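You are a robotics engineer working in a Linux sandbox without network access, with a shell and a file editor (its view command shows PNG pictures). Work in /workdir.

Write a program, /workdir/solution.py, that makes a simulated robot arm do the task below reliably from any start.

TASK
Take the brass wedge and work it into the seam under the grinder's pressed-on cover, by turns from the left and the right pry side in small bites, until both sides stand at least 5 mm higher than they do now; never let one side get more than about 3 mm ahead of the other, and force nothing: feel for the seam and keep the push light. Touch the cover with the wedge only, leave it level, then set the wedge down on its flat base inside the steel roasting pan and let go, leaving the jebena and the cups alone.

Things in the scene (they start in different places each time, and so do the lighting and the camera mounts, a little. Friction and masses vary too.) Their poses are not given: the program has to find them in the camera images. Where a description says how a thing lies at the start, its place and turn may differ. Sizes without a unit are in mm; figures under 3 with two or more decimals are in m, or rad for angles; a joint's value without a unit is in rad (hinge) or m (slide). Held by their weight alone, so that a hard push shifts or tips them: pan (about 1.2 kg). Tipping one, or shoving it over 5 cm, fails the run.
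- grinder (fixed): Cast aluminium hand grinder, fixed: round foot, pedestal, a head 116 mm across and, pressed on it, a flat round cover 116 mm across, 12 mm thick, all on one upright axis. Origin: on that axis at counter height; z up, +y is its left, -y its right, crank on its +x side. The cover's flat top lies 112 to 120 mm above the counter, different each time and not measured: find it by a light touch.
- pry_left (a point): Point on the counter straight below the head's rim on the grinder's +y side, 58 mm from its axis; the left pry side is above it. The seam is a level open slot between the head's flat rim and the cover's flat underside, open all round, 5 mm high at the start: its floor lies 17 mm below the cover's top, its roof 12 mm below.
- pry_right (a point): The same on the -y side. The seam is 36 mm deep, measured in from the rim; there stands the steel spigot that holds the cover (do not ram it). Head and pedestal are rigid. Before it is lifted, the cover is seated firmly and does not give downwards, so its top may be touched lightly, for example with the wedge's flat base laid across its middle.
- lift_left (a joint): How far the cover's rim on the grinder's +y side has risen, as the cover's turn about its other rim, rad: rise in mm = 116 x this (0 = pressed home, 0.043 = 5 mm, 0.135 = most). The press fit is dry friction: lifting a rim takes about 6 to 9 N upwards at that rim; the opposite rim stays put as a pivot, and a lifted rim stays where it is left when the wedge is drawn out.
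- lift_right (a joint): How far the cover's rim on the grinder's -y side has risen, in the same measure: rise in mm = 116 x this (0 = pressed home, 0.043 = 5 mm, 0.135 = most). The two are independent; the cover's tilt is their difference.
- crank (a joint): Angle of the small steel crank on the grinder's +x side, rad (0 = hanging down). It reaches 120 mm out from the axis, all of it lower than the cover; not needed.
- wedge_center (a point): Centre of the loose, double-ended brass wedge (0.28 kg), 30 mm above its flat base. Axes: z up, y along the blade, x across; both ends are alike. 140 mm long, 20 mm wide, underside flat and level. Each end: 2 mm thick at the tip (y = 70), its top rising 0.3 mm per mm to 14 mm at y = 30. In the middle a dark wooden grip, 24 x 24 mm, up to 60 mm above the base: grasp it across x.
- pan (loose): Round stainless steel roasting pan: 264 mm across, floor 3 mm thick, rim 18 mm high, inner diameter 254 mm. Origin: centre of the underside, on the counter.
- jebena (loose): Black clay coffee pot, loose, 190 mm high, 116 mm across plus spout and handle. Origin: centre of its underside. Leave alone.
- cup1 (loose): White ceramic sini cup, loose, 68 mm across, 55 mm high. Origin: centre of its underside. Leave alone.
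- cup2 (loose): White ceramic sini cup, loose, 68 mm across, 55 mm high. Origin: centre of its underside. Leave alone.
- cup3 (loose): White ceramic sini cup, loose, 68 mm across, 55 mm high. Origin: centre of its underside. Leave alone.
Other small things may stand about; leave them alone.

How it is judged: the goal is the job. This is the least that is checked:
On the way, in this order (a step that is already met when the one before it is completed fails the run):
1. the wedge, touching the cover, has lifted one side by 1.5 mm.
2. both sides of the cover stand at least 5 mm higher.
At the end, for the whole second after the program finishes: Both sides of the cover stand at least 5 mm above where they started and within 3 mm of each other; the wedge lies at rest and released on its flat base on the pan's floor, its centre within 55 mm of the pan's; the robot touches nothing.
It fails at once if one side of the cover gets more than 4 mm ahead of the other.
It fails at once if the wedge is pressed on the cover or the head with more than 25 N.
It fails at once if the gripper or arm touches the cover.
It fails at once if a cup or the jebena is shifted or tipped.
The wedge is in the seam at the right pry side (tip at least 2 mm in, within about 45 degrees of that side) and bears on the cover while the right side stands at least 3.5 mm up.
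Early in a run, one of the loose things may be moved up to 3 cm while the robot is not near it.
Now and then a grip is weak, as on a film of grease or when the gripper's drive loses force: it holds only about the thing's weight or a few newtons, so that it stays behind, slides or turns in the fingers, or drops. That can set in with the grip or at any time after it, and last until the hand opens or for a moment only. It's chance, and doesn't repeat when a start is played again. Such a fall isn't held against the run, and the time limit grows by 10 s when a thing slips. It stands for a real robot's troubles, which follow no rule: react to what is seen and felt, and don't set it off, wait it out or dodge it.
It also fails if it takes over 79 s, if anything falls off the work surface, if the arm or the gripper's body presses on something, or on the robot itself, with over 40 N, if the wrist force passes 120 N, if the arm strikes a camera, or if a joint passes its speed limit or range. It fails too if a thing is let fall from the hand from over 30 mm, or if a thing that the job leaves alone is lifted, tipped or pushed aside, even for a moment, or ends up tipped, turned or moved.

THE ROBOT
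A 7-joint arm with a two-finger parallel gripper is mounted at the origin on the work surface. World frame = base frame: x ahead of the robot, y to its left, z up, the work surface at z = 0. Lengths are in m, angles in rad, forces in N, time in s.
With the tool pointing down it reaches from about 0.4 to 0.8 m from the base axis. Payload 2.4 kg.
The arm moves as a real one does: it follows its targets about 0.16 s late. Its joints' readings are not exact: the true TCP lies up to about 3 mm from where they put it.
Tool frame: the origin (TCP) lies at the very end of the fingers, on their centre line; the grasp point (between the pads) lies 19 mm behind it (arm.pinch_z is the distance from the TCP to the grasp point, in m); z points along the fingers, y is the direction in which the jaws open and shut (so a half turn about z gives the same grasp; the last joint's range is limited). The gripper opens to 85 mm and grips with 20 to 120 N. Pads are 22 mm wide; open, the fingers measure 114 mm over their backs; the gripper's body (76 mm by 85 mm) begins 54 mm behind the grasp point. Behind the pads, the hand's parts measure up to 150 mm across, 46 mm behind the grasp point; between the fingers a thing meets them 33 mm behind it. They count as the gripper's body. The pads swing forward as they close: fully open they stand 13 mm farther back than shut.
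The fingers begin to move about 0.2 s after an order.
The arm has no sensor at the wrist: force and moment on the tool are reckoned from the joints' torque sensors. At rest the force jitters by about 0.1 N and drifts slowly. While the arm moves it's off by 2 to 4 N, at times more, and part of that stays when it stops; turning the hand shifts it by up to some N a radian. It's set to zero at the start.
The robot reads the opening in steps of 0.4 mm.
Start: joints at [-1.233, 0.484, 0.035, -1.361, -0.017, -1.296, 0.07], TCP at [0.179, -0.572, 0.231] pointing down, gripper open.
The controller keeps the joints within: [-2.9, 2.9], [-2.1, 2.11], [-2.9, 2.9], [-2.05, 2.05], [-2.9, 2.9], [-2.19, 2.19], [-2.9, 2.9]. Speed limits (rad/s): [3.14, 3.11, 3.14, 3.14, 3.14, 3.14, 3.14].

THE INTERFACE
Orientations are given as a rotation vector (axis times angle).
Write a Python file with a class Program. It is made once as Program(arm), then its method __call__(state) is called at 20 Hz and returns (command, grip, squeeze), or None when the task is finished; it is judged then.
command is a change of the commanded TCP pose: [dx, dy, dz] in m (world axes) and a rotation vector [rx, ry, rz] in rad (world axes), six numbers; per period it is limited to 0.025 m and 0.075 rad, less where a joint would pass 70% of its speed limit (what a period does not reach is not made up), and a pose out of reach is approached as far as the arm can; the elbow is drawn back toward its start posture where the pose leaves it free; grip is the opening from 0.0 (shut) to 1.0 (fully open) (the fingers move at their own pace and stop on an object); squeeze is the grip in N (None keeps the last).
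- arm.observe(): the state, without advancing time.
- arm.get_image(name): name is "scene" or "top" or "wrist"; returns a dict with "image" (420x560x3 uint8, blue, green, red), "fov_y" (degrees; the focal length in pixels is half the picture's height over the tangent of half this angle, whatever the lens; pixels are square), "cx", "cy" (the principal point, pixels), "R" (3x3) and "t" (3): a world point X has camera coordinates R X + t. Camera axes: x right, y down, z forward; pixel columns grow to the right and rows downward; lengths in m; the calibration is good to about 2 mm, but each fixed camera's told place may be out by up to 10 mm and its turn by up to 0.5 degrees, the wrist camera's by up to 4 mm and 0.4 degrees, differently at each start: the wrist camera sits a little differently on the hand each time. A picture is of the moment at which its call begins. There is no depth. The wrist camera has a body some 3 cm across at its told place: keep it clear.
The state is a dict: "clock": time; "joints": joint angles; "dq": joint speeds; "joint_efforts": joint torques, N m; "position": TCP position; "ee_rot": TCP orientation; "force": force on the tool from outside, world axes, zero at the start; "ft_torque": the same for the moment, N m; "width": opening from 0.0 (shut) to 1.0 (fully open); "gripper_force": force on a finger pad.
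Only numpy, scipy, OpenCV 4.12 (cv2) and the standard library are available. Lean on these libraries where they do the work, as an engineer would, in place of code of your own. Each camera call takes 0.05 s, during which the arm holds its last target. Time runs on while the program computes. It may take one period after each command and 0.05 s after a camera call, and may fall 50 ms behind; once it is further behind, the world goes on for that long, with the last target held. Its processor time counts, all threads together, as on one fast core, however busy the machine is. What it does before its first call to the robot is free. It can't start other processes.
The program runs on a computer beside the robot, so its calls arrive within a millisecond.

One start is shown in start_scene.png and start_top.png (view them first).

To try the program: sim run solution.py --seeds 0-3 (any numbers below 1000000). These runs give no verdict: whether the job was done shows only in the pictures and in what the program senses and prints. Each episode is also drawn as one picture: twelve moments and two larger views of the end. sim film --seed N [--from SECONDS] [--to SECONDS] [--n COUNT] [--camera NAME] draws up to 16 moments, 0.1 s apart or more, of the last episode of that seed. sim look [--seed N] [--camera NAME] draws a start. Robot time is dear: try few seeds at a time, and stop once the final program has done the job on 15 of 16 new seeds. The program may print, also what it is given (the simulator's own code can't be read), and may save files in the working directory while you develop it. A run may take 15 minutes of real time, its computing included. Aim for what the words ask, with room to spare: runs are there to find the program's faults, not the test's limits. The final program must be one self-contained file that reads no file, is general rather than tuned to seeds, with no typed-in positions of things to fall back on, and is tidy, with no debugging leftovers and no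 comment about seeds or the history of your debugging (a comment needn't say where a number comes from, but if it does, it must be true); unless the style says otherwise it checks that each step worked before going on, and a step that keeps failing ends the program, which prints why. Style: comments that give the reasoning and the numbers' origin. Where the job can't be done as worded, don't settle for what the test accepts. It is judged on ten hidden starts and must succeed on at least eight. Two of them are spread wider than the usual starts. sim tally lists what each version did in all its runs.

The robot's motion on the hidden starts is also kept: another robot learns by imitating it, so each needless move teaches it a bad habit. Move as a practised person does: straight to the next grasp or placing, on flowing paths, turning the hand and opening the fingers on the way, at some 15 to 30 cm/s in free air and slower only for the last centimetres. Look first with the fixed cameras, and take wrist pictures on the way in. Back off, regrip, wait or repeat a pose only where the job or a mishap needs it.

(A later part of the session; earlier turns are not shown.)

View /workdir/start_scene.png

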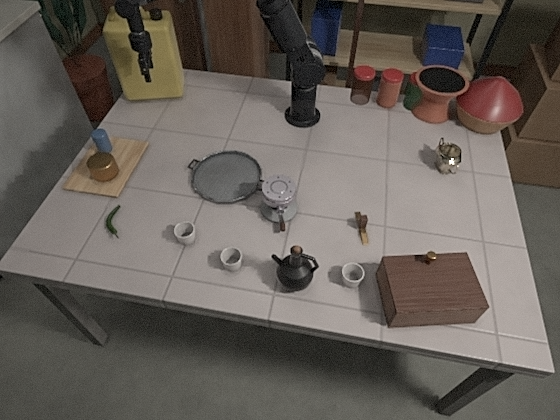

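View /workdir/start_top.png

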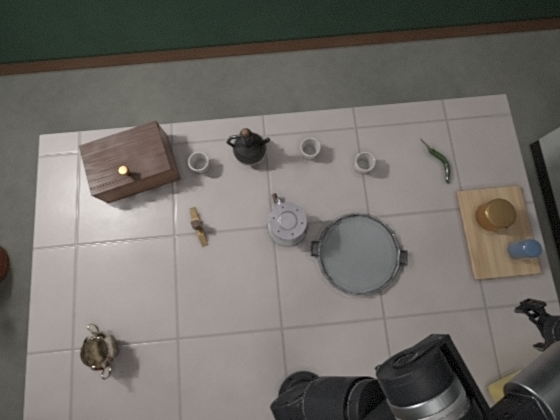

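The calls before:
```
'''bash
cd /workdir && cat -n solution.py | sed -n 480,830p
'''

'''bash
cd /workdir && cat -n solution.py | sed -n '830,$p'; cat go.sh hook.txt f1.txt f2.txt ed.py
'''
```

```text
   480	        self.tumbled = False  # whether the wedge lies otherwise than flat on the counter or in the pan
   481	        self.held = None  # the wedge's pose in the hand frame while it is carried
   482	        self.firm = False  # whether that pose can be trusted
   483	        self.floor = None  # height of the seam's floor once the cover has been touched
   484	        self.lift = {1: 0.0, -1: 0.0}  # by side: +1 is the grinder's left
   485	        self.give = {1: GIVE, -1: GIVE}
   486	        self.trim = {1: 0.0, -1: 0.0}  # how much higher the floor has been felt on each side
   487	        self.unchecked = set()  # the sides whose last bite has not been measured yet
   488	        self.in_doubt = False  # whether something seen or felt belies the lifts
   489	        self.first_side = 1
   490	        self.bites = 0
   491	        self.miscounted = False  # whether the controller has dropped part of a step
   492	
   493	    def __call__(self, state):
   494	        self.state = state
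   495	        if self.steps is None:
   496	            self.sent = hand_pose(state)
   497	            self.recent = np.tile(self.sent, (8, 1))  # the last 0.4 s of it
   498	            self.path = Path(self.sent.copy())
   499	            self.clock = state["clock"]
   500	            self.steps = self.job()
   501	        try:
   502	            next(self.steps)
   503	        except StopIteration:
   504	            return None
   505	        except Failed as why:
   506	            print("Stopped:", why)
   507	            return None
   508	        # The path makes up the period that a picture takes, so that the hand keeps its pace.
   509	        clock = self.arm.observe()["clock"]
   510	        self.path.advance(np.clip(clock - self.clock, PERIOD, 2 * PERIOD))
   511	        self.clock = clock
   512	        return self.step_toward(self.path.at(self.path.now)), self.grip, self.squeeze
   513	
   514	    def note(self, *what):
   515	        pass
   516	
   517	    # ------------------------------------------------------------ the job
   518	
   519	    def job(self):
   520	        """Do whatever the wedge's situation calls for until it lies in the pan with the cover up."""
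   521	        self.survey()
   522	        tries = 0
   523	        while True:
   524	            try:
   525	                if self.held is not None:
   526	                    yield from self.put_back()
   527	                elif self.wedge is None:
   528	                    yield from self.search()
   529	                elif self.next_side() is None and not self.unchecked and self.lies_in_pan():
   530	                    print("Done: the cover is up by %.1f mm on the left and %.1f mm on the right."
   531	                          % (self.lift[1] / MM, self.lift[-1] / MM))
   532	                    return
   533	                elif (tries := tries + 1) > 8:
   534	                    raise Failed("the wedge cannot be taken and held firmly")
   535	                elif not self.has_room(self.grip_pose()):
   536	                    yield from self.drag_clear()
   537	                elif on_its_side(self.wedge):
   538	                    yield from self.stand_up()
   539	                else:
   540	                    yield from self.pick_up()
   541	                    yield from self.touch_cover() if self.bites == 0 else self.review_cover()
   542	                    yield from self.pry()
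   543	                    yield from self.set_down(PAN_FLOOR)
   544	            except Slipped as why:
   545	                print(f"At {self.state['clock']:.1f} s: {why}.")
   546	                self.firm = False
   547	                self.path.brake()
   548	
   549	    def survey(self):
   550	        """Find everything with the fixed cameras, searching all the counter within reach."""
   551	        views = self.fixed_views()
   552	
   553	        def find(name, pattern, centre, reach, least):
   554	            score, places, yaw = pattern.find(views, np.array(centre), np.array(reach))
   555	            if score < least:
   556	                raise Failed(f"the fixed cameras do not show the {name}")
   557	            return places, yaw
   558	
   559	        places, yaw = find("grinder", COVER, (0.56, 0), (0.22, 0.32), 0.3)
   560	        self.cover = pose_of(places.mean(axis=0), COVER_TOP, crank_yaw(views, places, yaw))
   561	        places, yaw = find("wedge", WEDGE, *WITHIN_REACH, 0.5)
   562	        self.wedge = pose_of(places.mean(axis=0), 0, yaw)
   563	        self.free_spot = None  # where the wedge lay, once it has been taken from there
   564	        self.pan = find("pan", PAN, *WITHIN_REACH, 0.35)[0].mean(axis=0)
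   565	        jebena = find("jebena", JEBENA, (0.72, 0), (0.24, 0.5), 0.5)[0].mean(axis=0)
   566	        self.calibrate_wrist_camera()
   567	
   568	        # Pry along the grinder's y, unless the jebena asks for a small swing of that line. Its
   569	        # handle reaches 85 mm (measured), the fingers 35 mm, and it may yet be moved by 30 mm.
   570	        def crowding(swing):
   571	            along = heading(self.cover[3] + swing + np.pi / 2)
   572	            offset = jebena - self.cover[:2]
   573	            gap = np.linalg.norm(offset - np.clip(offset @ along, -0.19, 0.19) * along)
   574	            return max(0.0, 0.155 - gap) + 0.001 * abs(swing)
   575	
   576	        self.swing = min(np.radians(np.arange(-25, 26, 5)), key=crowding)
   577	
   578	    def pick_up(self):
   579	        """Grasp the standing wedge by its grip and note just how it sits between the pads."""
   580	        yield from self.grasp(self.grip_pose)
   581	        self.held = pose_of((0, 0), -GRASP_HEIGHT, 0)
   582	        view = self.wrist_view()
   583	        pose, share = fit_edges(self.from_hand(view), HELD_EDGES, self.held, [4 * MM, 2 * MM, 3 * MM, 0.03, 0.01, 0])
   584	        self.note("held", pose, share, self.state["position"], self.state["gripper_force"])
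   585	        if self.tumbled or share < 0.6 or abs(pose[4]) > 0.03:
   586	            raise Slipped("the wedge does not sit squarely in the fingers")
   587	        self.held, self.firm = pose, True
   588	        self.remember_grip(view)
   589	
   590	    def grasp(self, grasp_pose):
   591	        """Fly to grasp_pose(), which follows the wrist pictures taken on the way in, and close."""
   592	        path, lying = self.path, on_its_side(self.wedge)
   593	        above = max(self.wedge[2] + 0.09, self.top() + 0.03 if self.tumbled else 0)
   594	
   595	        def over(z=above):
   596	            return np.r_[grasp_pose()[:2], z, grasp_pose()[3:]]
   597	
   598	        def distance(poses):
   599	            return np.linalg.norm(poses[..., :2] - grasp_pose()[:2], axis=-1)
   600	
   601	        # Travel high and come in on a 45 degree slope, which stays above the grinder and the jebena.
   602	        self.grip = AJAR
   603	        high = max(path.goal[2], above, self.top() + 0.03 if distance(path.goal) > 0.03 else 0)
   604	        path.to_height(high)
   605	        path.to(over(high), clear=lambda poses: poses[:, 2] > high - 0.02)
   606	        path.to(over(), 0.15, lambda poses: poses[:, 2] > np.minimum(above + distance(poses), high) - 0.01)
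   607	        while distance(path.at(path.now)) > 0.04 or path.end > path.now + 1.2:
   608	            yield
   609	        if path.end > path.now + 0.7 and self.look_at_wedge():
   610	            path.to(over())
   611	        # Look again from close by: until then the wedge may still be moved.
   612	        yield from self.until(path.end - 0.4)
   613	        if not self.look_at_wedge():
   614	            self.wedge = None
   615	            raise Slipped("the wedge is not where it was seen")
   616	        target = grasp_pose()
   617	        if on_its_side(self.wedge) != lying or not self.has_room(target):
   618	            raise Slipped("from close by, the wedge calls for another grasp")
   619	        path.to(over())
   620	        path.to(target, 0.15, lambda poses: (poses[:, 2] > above - 0.02)
   621	                | ((distance(poses) < 4 * MM) & (abs(poses[:, 3] - target[3]) < 0.1)))
   622	        yield from self.arrive()
   623	
   624	        # Closing hard presses the wedge down with some 15 N (measured): too much for a lifted cover.
   625	        yield from self.close(30.0 if self.wedge[2] > 0.05 else SQUEEZE)
   626	        if self.free_spot is None:
   627	            self.free_spot = self.wedge[:2]
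   628	        self.wedge = None
   629	        yield from self.pause(0.1)
   630	
   631	    def lift_off(self, xy):
   632	        """Set out for xy above the cover and see that the wedge comes along; return the path's end."""
   633	        start = self.state["position"][2]
   634	        end = self.carry(xy, self.line_yaw(), self.top() + HOP)
   635	        while self.state["position"][2] < start + 3 * MM and self.path.now < end:
   636	            yield from self.tick()
   637	        self.check_grip(self.wrist_view())
   638	        return end
   639	
   640	    def touch_cover(self):
   641	        """Lay the base lightly across the cover's middle: the seam's floor is 17 mm below."""
   642	        path = self.path
   643	        self.floor = None
   644	        end = yield from self.lift_off(self.cover[:2])
   645	        yield from self.until(end - 0.15)
   646	        for _ in range(4):
   647	            pose = self.look_at_cover(search=True)
   648	            if pose is not None:
   649	                break
   650	            yield from self.pause(0.15)
   651	        else:
   652	            raise Failed("the wrist camera does not show the cover's screws")
   653	        self.cover = pose
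   654	        path.to(self.hand_for(pose[:2], pose[2] + 3.5 * MM, self.line_yaw()), 0.05)
   655	        yield from self.until(path.end - 0.1)
   656	        before = self.look_at_cover()
   657	        # Measured: the touch comes within about 1 mm of where the pictures put it.
   658	        base = yield from self.feel_down(pose[2] - 5 * MM, 8 * MM)
   659	        if base is None:
   660	            raise Slipped("the wedge's base did not meet the cover")
   661	        # The two slow, close pictures are the zero from which the lifts are measured.
   662	        close = [p for p in (before, self.look_at_cover()) if p is not None]
   663	        self.cover = np.mean(close or [pose], axis=0)
   664	        self.floor = base - SEAM_FLOOR
   665	        # Four bites begun with the far tip end with the camera over the cover, to check the result.
   666	        self.first_side = 1 if heading(path.goal[3]) @ self.outward(1) > 0 else -1
   667	        self.note("touch", base, base - self.cover[2], self.cover, len(close))
   668	
   669	    def review_cover(self):
   670	        """Stop over the cover and measure how it stands; once lifted it must not be pressed on."""
   671	        end = yield from self.lift_off(self.cover[:2] - 50 * MM * heading(self.line_yaw()))
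   672	        yield from self.until(end)
   673	        for _ in range(4):
   674	            yield from self.pause(0.15)
   675	            reading = self.read_lifts()
   676	            if reading:
   677	                self.lift = {side: seen for side, (seen, _) in reading.items()}
   678	                self.unchecked, self.in_doubt = set(), False
   679	                return
   680	        raise Failed("the wrist camera does not show the cover's screws")
   681	
   682	    def next_side(self):
   683	        """The lower side, or None when both stand high enough."""
   684	        side = min((self.first_side, -self.first_side), key=self.lift.get)
   685	        return side if self.lift[side] < ENOUGH else None
   686	
   687	    def pry(self):
   688	        """Bite by turns. Returns with the wedge on its way to the pan."""
   689	        path = self.path
   690	        while True:
   691	            side, height = self.next_side(), self.top() + HOP
   692	            if side is None:
   693	                self.look_at_pan()
   694	                xy, yaw = self.pan, reachable(path.goal[3], self.pan)
   695	                beside = self.depth(path.goal, self.side_of(self.pan)) < 0
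   696	                height = path.goal[2] + self.held[2] if beside else height
   697	            elif self.bites < 9:
   698	                xy, yaw = self.cover[:2] + (COVER_RADIUS + TIP + STANDOFF) * self.outward(side), self.line_yaw()
   699	            else:
   700	                raise Failed("the cover does not come up")
   701	            if not self.in_doubt and not (side is None and self.unchecked and beside):
   702	                yield from self.confirm_in_passing(self.carry(xy, yaw, height) - 0.4)
   703	            if self.in_doubt or (side is None and self.unchecked):
   704	                yield from self.review_cover()
   705	            elif self.next_side() != side:
   706	                continue
   707	            elif side is None:
   708	                return
   709	            else:
   710	                yield from self.bite(side, min(GOAL, self.lift[-side] + LEAD))
   711	
   712	    def bite(self, side, target):
   713	        """Feel for the seam on this side, lift the rim to target and start drawing the wedge out."""
   714	        path = self.path
   715	        self.bites += 1
   716	        for offset in np.array([0, 1.3, -1.3, 2.6, -2.6]) * MM:
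   717	            # The 2 mm tip goes in a little below the middle of the seam.
   718	            floor = self.floor + self.trim[side] + offset - self.held[2]
   719	            path.to_height(floor + min(1.3 * MM + self.lift[side] / 2, 2.5 * MM), clear=self.clear)
   720	            yield from self.until(path.end - 0.1)
   721	            yield from self.recount()
   722	            self.check_grip(self.wrist_view())
   723	            trim = yield from self.push_in(side, target, floor)
   724	            self.draw_out()
   725	            if trim is not None:
   726	                self.trim[side] += offset + trim
   727	                return
   728	            yield from self.until(path.end)
   729	        raise Failed("the wedge's tip does not find the seam")
   730	
   731	    def push_in(self, side, target, floor):
   732	        """Slide in to the depth for target; return the floor's felt offset, or None at the rim."""
   733	        path, inward = self.path, -np.r_[self.outward(side), 0]
   734	        tip = NEAR_TIP if heading(path.goal[3]) @ inward[:2] > 0 else FAR_TIP
   735	        goal = min(FIRST_BEARING + (target + self.give[side]) / SLOPE, MAX_DEPTH)
   736	        bearing = FIRST_BEARING + self.lift[side] / SLOPE
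   737	        entry, trim, looked, unloaded = path.goal[2], 0.0, path.now, []
   738	        while True:
   739	            depth = self.depth(self.state["position"], side)
   740	            # The force estimate depends on the motion, so zero it on the same motion just outside.
   741	            if depth < -2 * MM or len(unloaded) < 3:
   742	                unloaded.append(self.state["force"])
   743	            force = self.state["force"] - np.median(unloaded[-6:], axis=0)
   744	            # Measured: prying takes up to 8 N of push, and the arm then trails by up to 5 mm.
   745	            at_rim = depth < 3 * MM
   746	            blocked = -force @ inward > (5 if at_rim else 15) or self.depth(path.goal, side) > depth + 9 * MM
   747	            if blocked and at_rim:
   748	                self.note("rim", depth, force)
   749	                return None
   750	            if blocked or depth > goal - 0.5 * MM:  # the lagging arm goes on by that much
   751	                path.shift((depth - self.depth(path.goal, side)) * inward)
   752	                self.lift[side] = max(self.lift[side], SLOPE * (depth + 0.5 * MM - FIRST_BEARING) - self.give[side])
   753	                self.unchecked.add(side)
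   754	                self.note("bite", side, target, depth, force, trim, blocked)
   755	                return trim
   756	            if depth > bearing - 2 * MM and path.now > looked + 0.25:
   757	                self.check_grip(self.wrist_view(), tip)
   758	                looked = path.now
   759	            # The base rides 0.6 mm over the floor, and the cover's load flexes it down onto it. The
   760	            # hand never leans on the floor and takes at most 4 N of the load, so the base stays there.
   761	            trim = np.clip(trim + 0.025 * MM * (force[2] - np.clip(force[2], -4, 1)), -1.5 * MM, 1.5 * MM)
   762	            z = np.interp(depth, [0, bearing - 5 * MM], [entry, floor + 0.6 * MM]) + trim
   763	            speed = np.clip(3.5 * (goal - depth), 4 * MM, 16 * MM)
   764	            path.shift(speed * PERIOD * inward + (z - path.goal[2]) * UP)
   765	            yield from self.tick()
   766	
   767	    def draw_out(self, speed=SPEED):
   768	        """Back straight out of the seam, rising a little so as not to drag on its floor."""
   769	        side = self.side_of(self.path.goal[:2])
   770	        back = self.depth(self.path.goal, side) + STANDOFF
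   771	        self.path.to(self.path.goal + np.r_[back * self.outward(side), 0.7 * MM, 0, 0, 0], speed)
   772	
   773	    def set_down(self, height, doubt=0.0):
   774	        """Lower the wedge, let go and rise to where the wrist camera sees all of it."""
   775	        path = self.path
   776	        yield from self.lower(height, doubt)
   777	        path.to_height(height + 0.11)
   778	        path.to(pose_of(path.goal[:2], height + 0.11, path.goal[3]), clear=lambda poses: poses[:, 2] > height + 0.08)
   779	        yield from self.until(path.end)
   780	
   781	    def lower(self, height, doubt):
   782	        """Let go once the support below carries the wedge, which may hang lower by doubt."""
   783	        path, spot = self.path, self.path.goal[:2]
   784	        path.to_height(height + 5 * MM + doubt - self.held[2], 0.2, lambda poses: self.clear(poses, spot, doubt))
   785	        yield from self.until(path.end - 0.1)
   786	        # A weak grip lets the wedge slide up without a step in the force: let go all the same.
   787	        base = yield from self.feel_down(height - 5 * MM, 25 * MM if doubt > 10 * MM else 12 * MM)
   788	        self.note("down", base)
   789	        yield from self.let_go()
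   790	
   791	    def close(self, squeeze):
   792	        self.grip, self.squeeze = 0.0, squeeze
   793	        deadline = self.path.now + 1.0
   794	        while self.state["gripper_force"] < 15 and self.path.now < deadline:
   795	            yield
   796	
   797	    def let_go(self):
   798	        self.held, self.firm, self.grip = None, False, AJAR
   799	        deadline = self.path.now + 1.0
   800	        while self.state["width"] < 0.5 and self.path.now < deadline:
   801	            yield
   802	
   803	    # ------------------------------------------------------------ mishaps
   804	
   805	    def put_back(self):
   806	        """Stand a wedge that is not held firmly on a flat support, where it can be grasped anew."""
   807	        path = self.path
   808	        doubt = 30 * MM  # it can slide about this far down before it leaves the pads
   809	        here, base = path.goal[:2], path.goal[2] + self.held[2]
   810	        gap = np.linalg.norm(here - self.cover[:2]) - COVER_RADIUS
   811	        if 0 < gap < TIP + STANDOFF and 70 * MM < base < self.top() - 5 * MM:
   812	            self.draw_out(0.05)
   813	        else:
   814	            yield from self.until(path.end + 0.2)  # if it has stayed behind, the fingers now shut
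   815	        # Two places are known to be free, one on each side: the pan, and where the wedge first lay.
   816	        self.look_at_pan()
   817	        if self.next_side() is None or np.linalg.norm(self.pan - here) < np.linalg.norm(self.free_spot - here):
   818	            spot, height = self.pan, PAN_FLOOR
   819	        else:
   820	            spot, height = self.free_spot, 0.0
   821	        if np.linalg.norm(spot - here) > 30 * MM:
   822	            # Gently and no higher than need be, as the grip may hold little more than the weight.
   823	            beside = gap > 50 * MM and self.side_of(spot) == self.side_of(here)
   824	            self.carry(spot, reachable(path.goal[3], spot), max(base, 0.1) if beside else
   825	                       self.top() + HOP + doubt, 0.15, 0.0 if beside else doubt)
   826	        yield from self.set_down(height, np.clip(path.goal[2] + self.held[2] - height - 5 * MM, 0, doubt))
   827	
   828	    def search(self):
   829	        """Find the wedge that the hand has let go of or lost: below it, from higher up, anywhere."""
   830	        path = self.path
```

```text
   830	        path = self.path
   831	        yield from self.let_go()
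   832	        yield from self.until(path.end)
   833	        for attempt in range(3):
   834	            centre, reach = path.goal[:2], 0.15
   835	            if attempt == 1:
   836	                path.to(pose_of(centre, 0.26, path.goal[3]))
   837	                yield from self.until(path.end + 0.1)
   838	            elif attempt == 2:
   839	                centre, reach = WEDGE.find(self.fixed_views(), *WITHIN_REACH)[1].mean(axis=0), 0.1
   840	                path.to(pose_of(centre, 0.26, reachable(path.goal[3], centre)))
   841	                yield from self.until(path.end + 0.1)
   842	            near_grinder = np.linalg.norm(centre - self.cover[:2]) < 0.25 and path.goal[2] > 0.11
   843	            heights = [0.0, self.top() - 8 * MM] if near_grinder else [0.0]
   844	            if self.accept(find_wedge(self.wrist_view(), centre, reach, heights, tumbled=True)):
   845	                return
   846	        raise Failed("the wedge cannot be found again")
   847	
   848	    def drag_clear(self):
   849	        """Draw a wedge that lies close by the grinder away from it, by its outer end."""
   850	        def end_pose():
   851	            end = max(placed(self.wedge, np.array([[50, 0, 4], [-50, 0, 4]]) * MM),
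   852	                      key=lambda p: np.linalg.norm(p[:2] - self.cover[:2]))
   853	            return pose_of(end[:2], max(end[2] - 10 * MM, 4 * MM), facing(self.wedge[3], end, self.path.goal[3]))
   854	
   855	        if not self.has_room(end_pose()):
   856	            raise Failed("the wedge lies where the hand cannot get at it without touching the cover")
   857	        yield from self.grasp(end_pose)
   858	        away = self.path.goal[:2] - self.cover[:2]
   859	        yield from self.until(self.path.to(self.path.goal + np.r_[50 * MM * away / np.linalg.norm(away), 3 * MM, 0, 0, 0], 0.1))
   860	        yield from self.let_go()
   861	        yield from self.until(self.path.to_height(0.16))
   862	
   863	    def stand_up(self):
   864	        """Turn the wedge that lies on its side back onto its base.
   865	
   866	        The hand grasps it leaning one way and lets go leaning the other. The arm can only lean
   867	        that far across its own heading, so the wedge is first laid that way in the open.
   868	        """
   869	        path = self.path
   870	        yield from self.grasp(self.grip_pose)
   871	        # Leaning, the camera swings low 0.2 m toward the grinder; cups stand farther out than this.
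   872	        away = self.free_spot - self.cover[:2]
   873	        spot = self.cover[:2] + away * max(1.0, 0.29 / np.linalg.norm(away))
   874	        spot *= np.clip(np.linalg.norm(spot), 0.5, 0.58) / np.linalg.norm(spot)
   875	        yaw = np.arctan2(spot[1], spot[0]) - self.side_of(spot) * np.pi / 2
   876	        self.held = pose_of((0, 0), -6 * MM, 0)
   877	        self.carry(spot, yaw, self.top() + HOP + 20 * MM, doubt=20 * MM)
   878	        yield from self.lower(0.0, 8 * MM)
   879	
   880	        path.to(np.r_[spot, 12 * MM, yaw, np.radians(-48), 0])  # the pads' corners 4 mm up
   881	        yield from self.arrive()
   882	        yield from self.close(SQUEEZE)
   883	        self.held = pose_of((0, 0), -SIDE_GRASP, 0)
   884	        yield from self.pause(0.1)
   885	        raised = np.r_[spot, SIDE_GRASP + 12 * MM, yaw, np.radians(42), 0]
   886	        path.to_height(raised[2])
   887	        path.to(raised, clear=lambda poses: (poses[:, 2] > SIDE_GRASP) | (poses[:, 4] < np.radians(-45)))
   888	        yield from self.until(path.end - 0.1)
   889	        yield from self.set_down(0.0, 5 * MM)
   890	
   891	    # ------------------------------------------------------------ looking
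   892	
   893	    def fixed_views(self):
   894	        return [View(self.arm.get_image(name)) for name in ("top", "scene")]
   895	
   896	    def wrist_view(self):
   897	        view = View(self.arm.get_image("wrist"))
   898	        view.t = view.t + self.mount_error
   899	        return view
   900	
   901	    def from_hand(self, view):
   902	        """The same picture, with the camera given in the hand frame."""
   903	        local = copy.copy(view)
   904	        local.R, local.t = self.mount
   905	        return local
   906	
   907	    def calibrate_wrist_camera(self):
   908	        """It sits up to 4 mm off its told place; the wide-open pads show by how much."""
   909	        hand, view = hand_pose(self.state), View(self.arm.get_image("wrist"))
   910	        R, t = self.mount = view.R @ turn(*hand[3:]), view.t + view.R @ hand[:3]
   911	        shift, share = fit_edges(self.from_hand(view), PAD_EDGES, np.zeros(6), [4 * MM] * 3 + [0] * 3,
   912	                                 (22, 8, 3), dark_to_light)
   913	        self.mount_error = R @ shift[:3] if share > 0.7 else np.zeros(3)
   914	        self.mount = R, t + self.mount_error
   915	
   916	    def look_at_wedge(self):
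   917	        """Refine the lying wedge's pose from a wrist picture; say whether it was seen."""
   918	        z = self.wedge[2] - 10 * MM * on_its_side(self.wedge)
   919	        return self.accept(find_wedge(self.wrist_view(), self.wedge[:2], 64 * MM, [z], self.tumbled))
   920	
   921	    def accept(self, pose):
   922	        """Take pose as the wedge's, made exact if it stands flat on the counter or in the pan."""
   923	        if pose is None:
   924	            return False
   925	        support = PAN_FLOOR if np.linalg.norm(pose[:2] - self.pan) < 0.12 else 0.0
   926	        self.tumbled = bool(abs(pose[2] - support) > 8 * MM or abs(pose[4:]).max() > 0.09)
   927	        self.wedge = pose if self.tumbled else pose_of(pose[:2], support, pose[3])
   928	        self.note("wedge", pose, self.tumbled)
   929	        return True
   930	
   931	    def lies_in_pan(self):
   932	        """The task allows 55 mm, and the fixed cameras may misplace the pan by about 15 mm."""
   933	        return not self.tumbled and np.linalg.norm(self.wedge[:2] - self.pan) < 35 * MM
   934	
   935	    def look_at_pan(self):
   936	        """It may have been moved since the survey. Where the arm hides it, the old place stands."""
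   937	        score, places, _ = PAN.find(self.fixed_views(), self.pan, 60 * MM)
   938	        self.note("pan", score, self.pan, places.mean(axis=0))
   939	        if score > 0.35:
   940	            self.pan = places.mean(axis=0)
   941	
   942	    def edge_offsets(self, view):
   943	        """How far, in pixels, both tips and the grip's foot and top lie from where they should."""
   944	        _, _, offsets, found = find_edges(self.from_hand(view), HELD_EDGES, self.held, 6)
   945	        return np.median(np.where(found, offsets, 99).reshape(-1, 7), axis=1)[:4]
   946	
   947	    def remember_grip(self, view):
   948	        """Note the edges to watch: those found where expected, and not crowded by the grip's top."""
   949	        offsets = self.edge_offsets(view)
   950	        rows = self.from_hand(view).project(placed(self.held, HELD_EDGES[0][3::7]))[:, 1]
   951	        usable = abs(offsets) < 2
   952	        usable[FAR_TIP] &= rows[FAR_TIP] > rows[GRIP_TOP] + 5
   953	        self.held_offsets = np.where(usable, offsets, np.nan)
   954	
   955	    def check_grip(self, view, tip_in_seam=None):
   956	        """Any slide or turn between the pads moves the wedge's cross edges in the picture."""
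   957	        # A pixel is 0.3 to 0.4 mm. Measured: the tips keep still to about 1 px, the grip's glossy
   958	        # edges to 2 px, and under the prying load the pads flex by up to 2 px more.
   959	        moved = np.nan_to_num(abs(self.edge_offsets(view) - self.held_offsets)) / [1.6, 1.6, 3.2, 2.8]
   960	        if tip_in_seam is not None:
   961	            moved /= 1.7
   962	            moved[tip_in_seam] = 0
   963	        self.moves = getattr(self, "moves", []) + [(self.state["clock"], tip_in_seam, moved)]
   964	        if np.sum(moved > 1) >= 2 or moved[[NEAR_TIP, FAR_TIP]].max() > 2:
   965	            raise Slipped("the wedge has moved in the fingers")
   966	
   967	    def look_at_cover(self, search=False):
   968	        """The pose of the unlifted cover's top in a wrist picture, or None."""
   969	        view = self.wrist_view()
   970	        self.check_grip(view)
   971	        guess = self.cover
   972	        if search:
   973	            _, places, yaw = SCREWS.find([view], guess[:2], 30 * MM)
   974	            guess = pose_of(places[0], COVER_TOP, guess[3] + (yaw - guess[3] + np.pi / 6) % (np.pi / 3) - np.pi / 6)
   975	        fit = fit_cover(view, guess)
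   976	        return fit and fit[0]
   977	
   978	    def read_lifts(self, tip_in_seam=None):
   979	        """By side, the rim's rise as the screws show it and the error to expect; empty if unseen."""
   980	        view = self.wrist_view()
   981	        self.check_grip(view, tip_in_seam)
   982	        left, right = self.lift[1], self.lift[-1]
   983	        fit = fit_cover(view, self.cover + [0, 0, (left + right) / 2, 0, 0, (left - right) / (2 * COVER_RADIUS)])
   984	        if fit is None:
   985	            return {}
   986	        change, covariance = fit[0] - self.cover, fit[1]
   987	        # In dim light the motion smears the screws, and the cover seems displaced by half the
   988	        # smear. The zero, taken from elsewhere, adds an error of its own.
   989	        pixel_error = 0.15 + 0.4 * max(0.0, np.linalg.norm(change[:2]) / MM - 0.6)
   990	        rims = {side: np.array([0, 0, 1, 0, 0, side * COVER_RADIUS]) for side in (1, -1)}
   991	        out = {side: (max(0.0, rim @ change), np.hypot(pixel_error * np.sqrt(rim @ covariance @ rim), 0.3 * MM))
   992	                for side, rim in rims.items()}
   993	        self.note("lifts", {k: v[0] for k, v in out.items()}, {k: v[1] for k, v in out.items()}, dict(self.lift), np.linalg.norm(change[:2]))
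   994	        return out
   995	
   996	    def confirm_bites(self, tip_in_seam=None):
   997	        """Weigh a reading of the screws against the unchecked bites' depths."""
   998	        for side, (seen, error) in self.read_lifts(tip_in_seam).items():
   999	            if side in self.unchecked:
  1000	                surprise, spread = seen - self.lift[side], np.hypot(error, BITE_ERROR)
  1001	                if abs(surprise) > 2.5 * spread:
  1002	                    self.in_doubt = True
  1003	                    continue
  1004	                correction = (BITE_ERROR / spread) ** 2 * surprise
  1005	                self.lift[side] += correction
  1006	                self.give[side] -= correction  # so that the next bite on this side comes out right
  1007	                if error < 0.8 * MM:
  1008	                    self.unchecked.remove(side)
  1009	
  1010	    def confirm_in_passing(self, end):
  1011	        """Follow the path, at most until end, and read the screws if it leads over the cover."""
  1012	        while self.unchecked and self.path.now < end:
  1013	            yield from self.tick()
  1014	            # Measured: all six screws show when the cover's middle is 40 to 60 mm ahead of the TCP.
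  1015	            hand = self.hand()
  1016	            if 36 * MM < (self.cover[:2] - hand[:2]) @ heading(hand[3]) < 60 * MM:
  1017	                self.confirm_bites()
  1018	                return
  1019	
  1020	    # ------------------------------------------------------------ geometry
  1021	
  1022	    def outward(self, side):
  1023	        return side * heading(self.cover[3] + self.swing + np.pi / 2)
  1024	
  1025	    def side_of(self, xy):
  1026	        return 1 if (xy - self.cover[:2]) @ self.outward(1) > 0 else -1
  1027	
  1028	    def line_yaw(self):
  1029	        """The hand's yaw along the pry line: with a tip at either end it serves both sides."""
  1030	        return facing(self.cover[3] + self.swing + np.pi / 2, self.cover[:2], self.path.goal[3])
  1031	
  1032	    def top(self):
  1033	        """The cover's highest point; before the touch, the most it can be with the arm's error."""
  1034	        return COVER_TOP + 8 * MM if self.floor is None else self.floor + SEAM_FLOOR + max(self.lift.values())
  1035	
  1036	    def grip_pose(self):
  1037	        """The hand's pose for grasping the lying wedge's grip from above."""
  1038	        if not on_its_side(self.wedge):
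  1039	            xy = placed(self.wedge, 37 * MM * UP)[:2]
  1040	            return pose_of(xy, self.wedge[2] + GRASP_HEIGHT, facing(self.wedge[3], xy, self.path.goal[3]))
  1041	        # The jaws close along the blade, with the camera toward the base. Where the last joint
  1042	        # stops short of that, the pads square the wedge up.
  1043	        grip, down = placed(self.wedge, SIDE_GRASP * UP), -turn(*self.wedge[3:])[:, 2]
  1044	        options = np.arctan2(down[1], down[0]) + 2 * np.pi * np.arange(-1, 2)
  1045	        within = reachable(options, grip, 2.75)
  1046	        yaw = within[np.argmin(abs(within - options) + 0.05 * abs(within - self.path.goal[3]))]
  1047	        return pose_of(grip[:2], max(grip[2] - 6 * MM, 6 * MM), yaw)
  1048	
  1049	    def has_room(self, pose):
  1050	        """Whether the hand, 85 by 150 mm from above, can go down to pose without meeting the cover."""
  1051	        to_axis = abs(turn(pose[3])[:2, :2].T @ (self.cover[:2] - pose[:2]))
  1052	        return pose[2] > 0.08 or np.linalg.norm(np.maximum(to_axis - [0.043, 0.075], 0)) > COVER_RADIUS + 3 * MM
  1053	
  1054	    def hand_for(self, xy, z, yaw):
  1055	        """The hand's pose that puts the middle of the wedge's base at xy and z."""
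  1056	        return pose_of(xy - turn(yaw)[:2, :2] @ self.held[:2], z - self.held[2], yaw)
  1057	
  1058	    def depth(self, position, side):
  1059	        """How far the tip is inside the rim with the TCP at position."""
  1060	        middle = position[:2] + turn(self.path.goal[3])[:2, :2] @ self.held[:2]
  1061	        return COVER_RADIUS + TIP - (middle - self.cover[:2]) @ self.outward(side)
  1062	
  1063	    def clear(self, poses, spot=None, doubt=0.0):
  1064	        """Whether the wedge misses the grinder and, away from the free spot, the 55 mm cups."""
  1065	        along = heading(poses[:, 3])
  1066	        offset = self.cover[:2] - poses[:, :2] - self.held[0] * along
  1067	        nearest = np.clip((offset * along).sum(axis=1), -TIP, TIP)
  1068	        gap = np.linalg.norm(offset - nearest[:, None] * along, axis=1) - COVER_RADIUS
  1069	        margin = np.where(abs(nearest) < TIP, 20 * MM, 6 * MM)  # side on, the blade's width counts
  1070	        base = poses[:, 2] + self.held[2] - doubt
  1071	        free = (base > self.top() + 6 * MM) | (gap > margin + doubt / 2)
  1072	        if spot is not None:
  1073	            free &= (base > 65 * MM) | (np.linalg.norm(poses[:, :2] - spot, axis=1) < 8 * MM)
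  1074	        return free
  1075	
  1076	    # ------------------------------------------------------------ driving the arm
  1077	
  1078	    def carry(self, xy, yaw, height, speed=SPEED, doubt=0.0):
  1079	        """Plan to take the base to height and, as soon as that is clear, to xy; return the end."""
  1080	        path, origin = self.path, self.path.goal[:2]
  1081	        drawing_out = path.end > path.now + PERIOD and path.goal[2] + self.held[2] < self.top()
  1082	        path.to_height(height - self.held[2], speed, self.clear if drawing_out else None)
  1083	        return path.to(self.hand_for(xy, height, yaw), speed, lambda poses: self.clear(poses, origin, doubt))
  1084	
  1085	    def step_toward(self, pose):
  1086	        """The controller drops what exceeds its limits, so stay inside them and keep count."""
  1087	        if self.path.strokes and np.linalg.norm(self.state["force"]) < 8:
  1088	            # In free air the arm is somewhere along what was sent of late, give or take 3 mm and
  1089	            # 0.012 rad (measured). Anything beyond that was dropped, and has to be sent again.
  1090	            hand, slack = self.hand(), np.repeat([3 * MM, 0.012], 3)
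  1091	            dropped = hand - np.clip(hand, self.recent.min(axis=0) - slack, self.recent.max(axis=0) + slack)
  1092	            if dropped.any() and not self.miscounted: self.note("dropped", dropped)
  1093	            self.miscounted |= dropped.any()
  1094	            self.sent, self.recent = self.sent + dropped, self.recent + dropped
  1095	        step = pose - self.sent
  1096	        travel, swing = np.linalg.norm(step[:3]), np.linalg.norm(step[3:])
  1097	        # 70% of a joint's speed limit is 0.11 rad a period; turning and travel share the last joint.
  1098	        step /= max(1.0, travel / 0.023, swing / 0.07, (swing + travel / 0.45) / 0.1)
  1099	        before, self.sent = self.sent, self.sent + step
  1100	        self.recent = np.vstack([self.recent[1:], self.sent])
  1101	        spin = Rotation.from_matrix(turn(*self.sent[3:]) @ turn(*before[3:]).T)
  1102	        return np.r_[step[:3], spin.as_rotvec()]
  1103	
  1104	    def tick(self):
  1105	        """Let one period pass, minding what the fingers feel."""
  1106	        yield
  1107	        if self.held is not None and self.state["width"] * 85 < 18:  # the grip is 24 mm wide
  1108	            self.held = None
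  1109	            raise Slipped("the wedge has left the fingers")
  1110	        if self.firm and self.state["gripper_force"] < 0.3 * SQUEEZE:
  1111	            raise Slipped("the grip has gone slack")
  1112	
  1113	    def until(self, t):
  1114	        while self.path.now < t - 1e-6:
  1115	            yield from self.tick()
  1116	
  1117	    def pause(self, seconds):
  1118	        yield from self.until(self.path.now + seconds)
  1119	
  1120	    def arrive(self):
  1121	        """Finish the path and let the lagging arm catch up."""
  1122	        yield from self.until(self.path.end)
  1123	        yield from self.recount()
  1124	        for waited in range(20):
  1125	            if np.linalg.norm(self.state["position"] - self.path.goal[:3]) < (2 if waited < 8 else 5) * MM:
  1126	                return
  1127	            yield from self.tick()
  1128	        raise Failed("the arm does not reach its target")
  1129	
  1130	    def recount(self):
  1131	        """If steps were dropped, let the arm come to rest and remove what is left of the error."""
  1132	        if self.miscounted:
  1133	            yield from self.until(self.path.end + 0.5)
  1134	            goal, self.sent = self.path.goal, self.hand()
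  1135	            self.path.base, self.recent[:], self.miscounted = self.sent.copy(), self.sent, False
  1136	            yield from self.until(self.path.to(goal))
  1137	
  1138	    def hand(self):
  1139	        """The hand's measured pose, its yaw counted on like the path's."""
  1140	        pose = hand_pose(self.state)
  1141	        pose[3] += 2 * np.pi * np.round((self.sent[3] - pose[3]) / (2 * np.pi))
  1142	        return pose
  1143	
  1144	    def feel_down(self, lowest, speed):
  1145	        """Creep down until something carries the wedge; return its base's height then, or None."""
  1146	        path, forces = self.path, []
  1147	        while path.goal[2] + self.held[2] > lowest:
  1148	            path.shift(-speed * PERIOD * UP)
  1149	            yield from self.tick()
  1150	            forces.append(self.state["force"][2])
  1151	            # The estimate wanders by 1 to 2 N in motion, but slowly; contact comes as a step.
  1152	            if len(forces) > 4 and forces[-1] - np.median(forces[-9:-2]) > 3.0:
  1153	                z = self.state["position"][2]
  1154	                path.shift((z - path.goal[2]) * UP)  # take back what the lag still has in store
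  1155	                return z + self.held[2]
  1156	        return None
cd /workdir; cat solution.py hook.txt $2 > dev.py; sim run dev.py --seeds $1 > run.log; cat run.log; python3 - <<'P'
import re,os
t=open('run.log').read()
for s,k in re.findall(r'seed (\d+): (?:(?!\nseed ).)*?KEY (\d+)',t,re.S): os.rename(f'runs/{k}.pkl',f'runs/r{int(s)}.pkl')
P

import pickle, os, time
_P = Program
class Spy:
    def __init__(s, arm, prog): s.arm, s.prog = arm, prog; s.pinch_z = arm.pinch_z
    def observe(s): return s.arm.observe()
    def get_image(s, n):
        st = s.arm.observe(); c = s.arm.get_image(n); c['st'] = st; c['name'] = n; c['tag'] = s.prog.where(); s.prog.pics.append(c); return c
class Program(_P):
    def __init__(s, arm):
        s.log, s.pics, s.notes = [], [], []
        super().__init__(Spy(arm, s)); np.set_printoptions(suppress=True, precision=2, linewidth=200)
    def where(s):
        g, names = s.steps, []
        while g is not None and hasattr(g, 'gi_code'):
            names.append(g.gi_code.co_name); g = g.gi_yieldfrom
        names = [n for n in names if n not in ('tick', 'until', 'pause', 'arrive', 'close', 'recount', 'let_go')]
        return names[-1] if names else ''
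    def note(s, *w):
        def f(x):
            if isinstance(x, dict): return {k: round(float(v) * 1e3, 2) for k, v in x.items()}
            if isinstance(x, np.ndarray): return x * (1e3 if x.size == 6 or abs(x).max() < 0.8 else 1)
            if isinstance(x, float): return round(x * (1e3 if abs(x) < 0.3 else 1), 2)
            return x
        s.notes.append((s.state['clock'], w)); print('%.2f' % s.state['clock'], *map(f, w))
    def __call__(s, st):
        try: r = super().__call__(st)
        except Exception:
            import traceback; print(traceback.format_exc()); r = None
        s.log.append(dict(st, cmd=s.sent.copy(), tag=s.where()))
        if st['clock'] > 77: r = None
        if r is None:
            k = '%06d' % int(abs(s.pics[0]['t'][0] * 1e7 + s.pics[0]['t'][1] * 1e8) % 1e6)
            info = {a: b for a, b in vars(s).items() if a not in ('arm', 'steps', 'path', 'log', 'pics', 'plan')}
            pickle.dump(dict(log=s.log, pics=s.pics, info=info), open(f'runs/{k}.pkl', 'wb')); print('KEY', k)
        return r

_Q = Program
class Program(_Q):
    """dev only: open the fingers for a moment at a chosen event."""
    t0 = None
    def __call__(s, st):
        if s.steps is not None and not hasattr(s, 'plan'):
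            s.plan = PLANS[int(abs(s.pics[0]['t'][0] * 1e7 + s.pics[0]['t'][1] * 1e8) % 1e6)]
        if s.t0 is not None and st['clock'] < s.t0 + 1.0 and s.plan[3]: st = dict(st, gripper_force=98.)
        r = super().__call__(st)
        if r is None or not hasattr(s, 'plan'): return r
        if s.t0 is None and s.held is not None and s.plan[0](s, st): s.t0 = st['clock']; print('FAULT at', s.t0, st['position'])
        if s.t0 is not None and st['clock'] < s.t0 + s.plan[2] - .01: r = (r[0], s.plan[1], r[2])
        return r
def off(s, st): return np.linalg.norm(st['position'][:2] - s.cover[:2])
PLANS = {
 785076: (lambda s, st: s.firm, .31, 1.2, True),                                   # stays behind
 708730: (lambda s, st: s.firm and st['position'][2] > .13 and off(s, st) < .26, .4, .4, True),  # drops in transit
 871251: (lambda s, st: s.bites == 2 and s.where() == 'push_in' and s.depth(st['position'], s.side_of(st['position'][:2])) > .014, .29, .15, True),  # loosens in the seam
 973710: (lambda s, st: s.bites == 1 and s.where() == 'check_bites' and off(s, st) < .1, .4, .4, True),  # drops over the cover
}

_Q = Program
class Program(_Q):
    """dev only: lay the wedge on its side after the first grasp."""
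    done = False
    def touch_cover(s):
        if s.done:
            yield from super().touch_cover(); return
        s.done = True; s.firm = False; p = s.path
        k = int(abs(s.pics[0]['t'][0] * 1e7 + s.pics[0]['t'][1] * 1e8) % 1e6)
        xy, yaw, roll = PLANS[k](s)
        yield from s.until(s.carry(xy, facing(yaw, xy, p.goal[3]), .14))
        p.to(p.goal + [0, 0, 0, 0, 0, roll]); yield from s.until(p.end)
        yield from s.until(p.to_height(.034)); yield from s.pause(.2)
        s.held = None; s.grip = 1.; yield from s.pause(1.)
        yield from s.until(p.to_height(.15)); yield from s.until(p.to(pose_of(xy, .15, p.goal[3])))
        raise Slipped('FAULT laid on side')
PLANS = {430742: lambda s: (s.free_spot + [.05, 0], -.5, .8),
         606822: lambda s: (s.pan, -.7, .8),
         493459: lambda s: (s.cover[:2] + .16 * s.outward(-s.first_side), s.line_yaw(), .8)}
s=open('solution.py').read()
def rep(a,b):
    global s
    assert s.count(a)>=1,a
    s=s.replace(a,b)
def between(a,b,new):
    global s
    i=s.index(a);j=s.index(b,i);s=s[:i]+new+s[j:]
def save(): open('solution.py','w').write(s)
```

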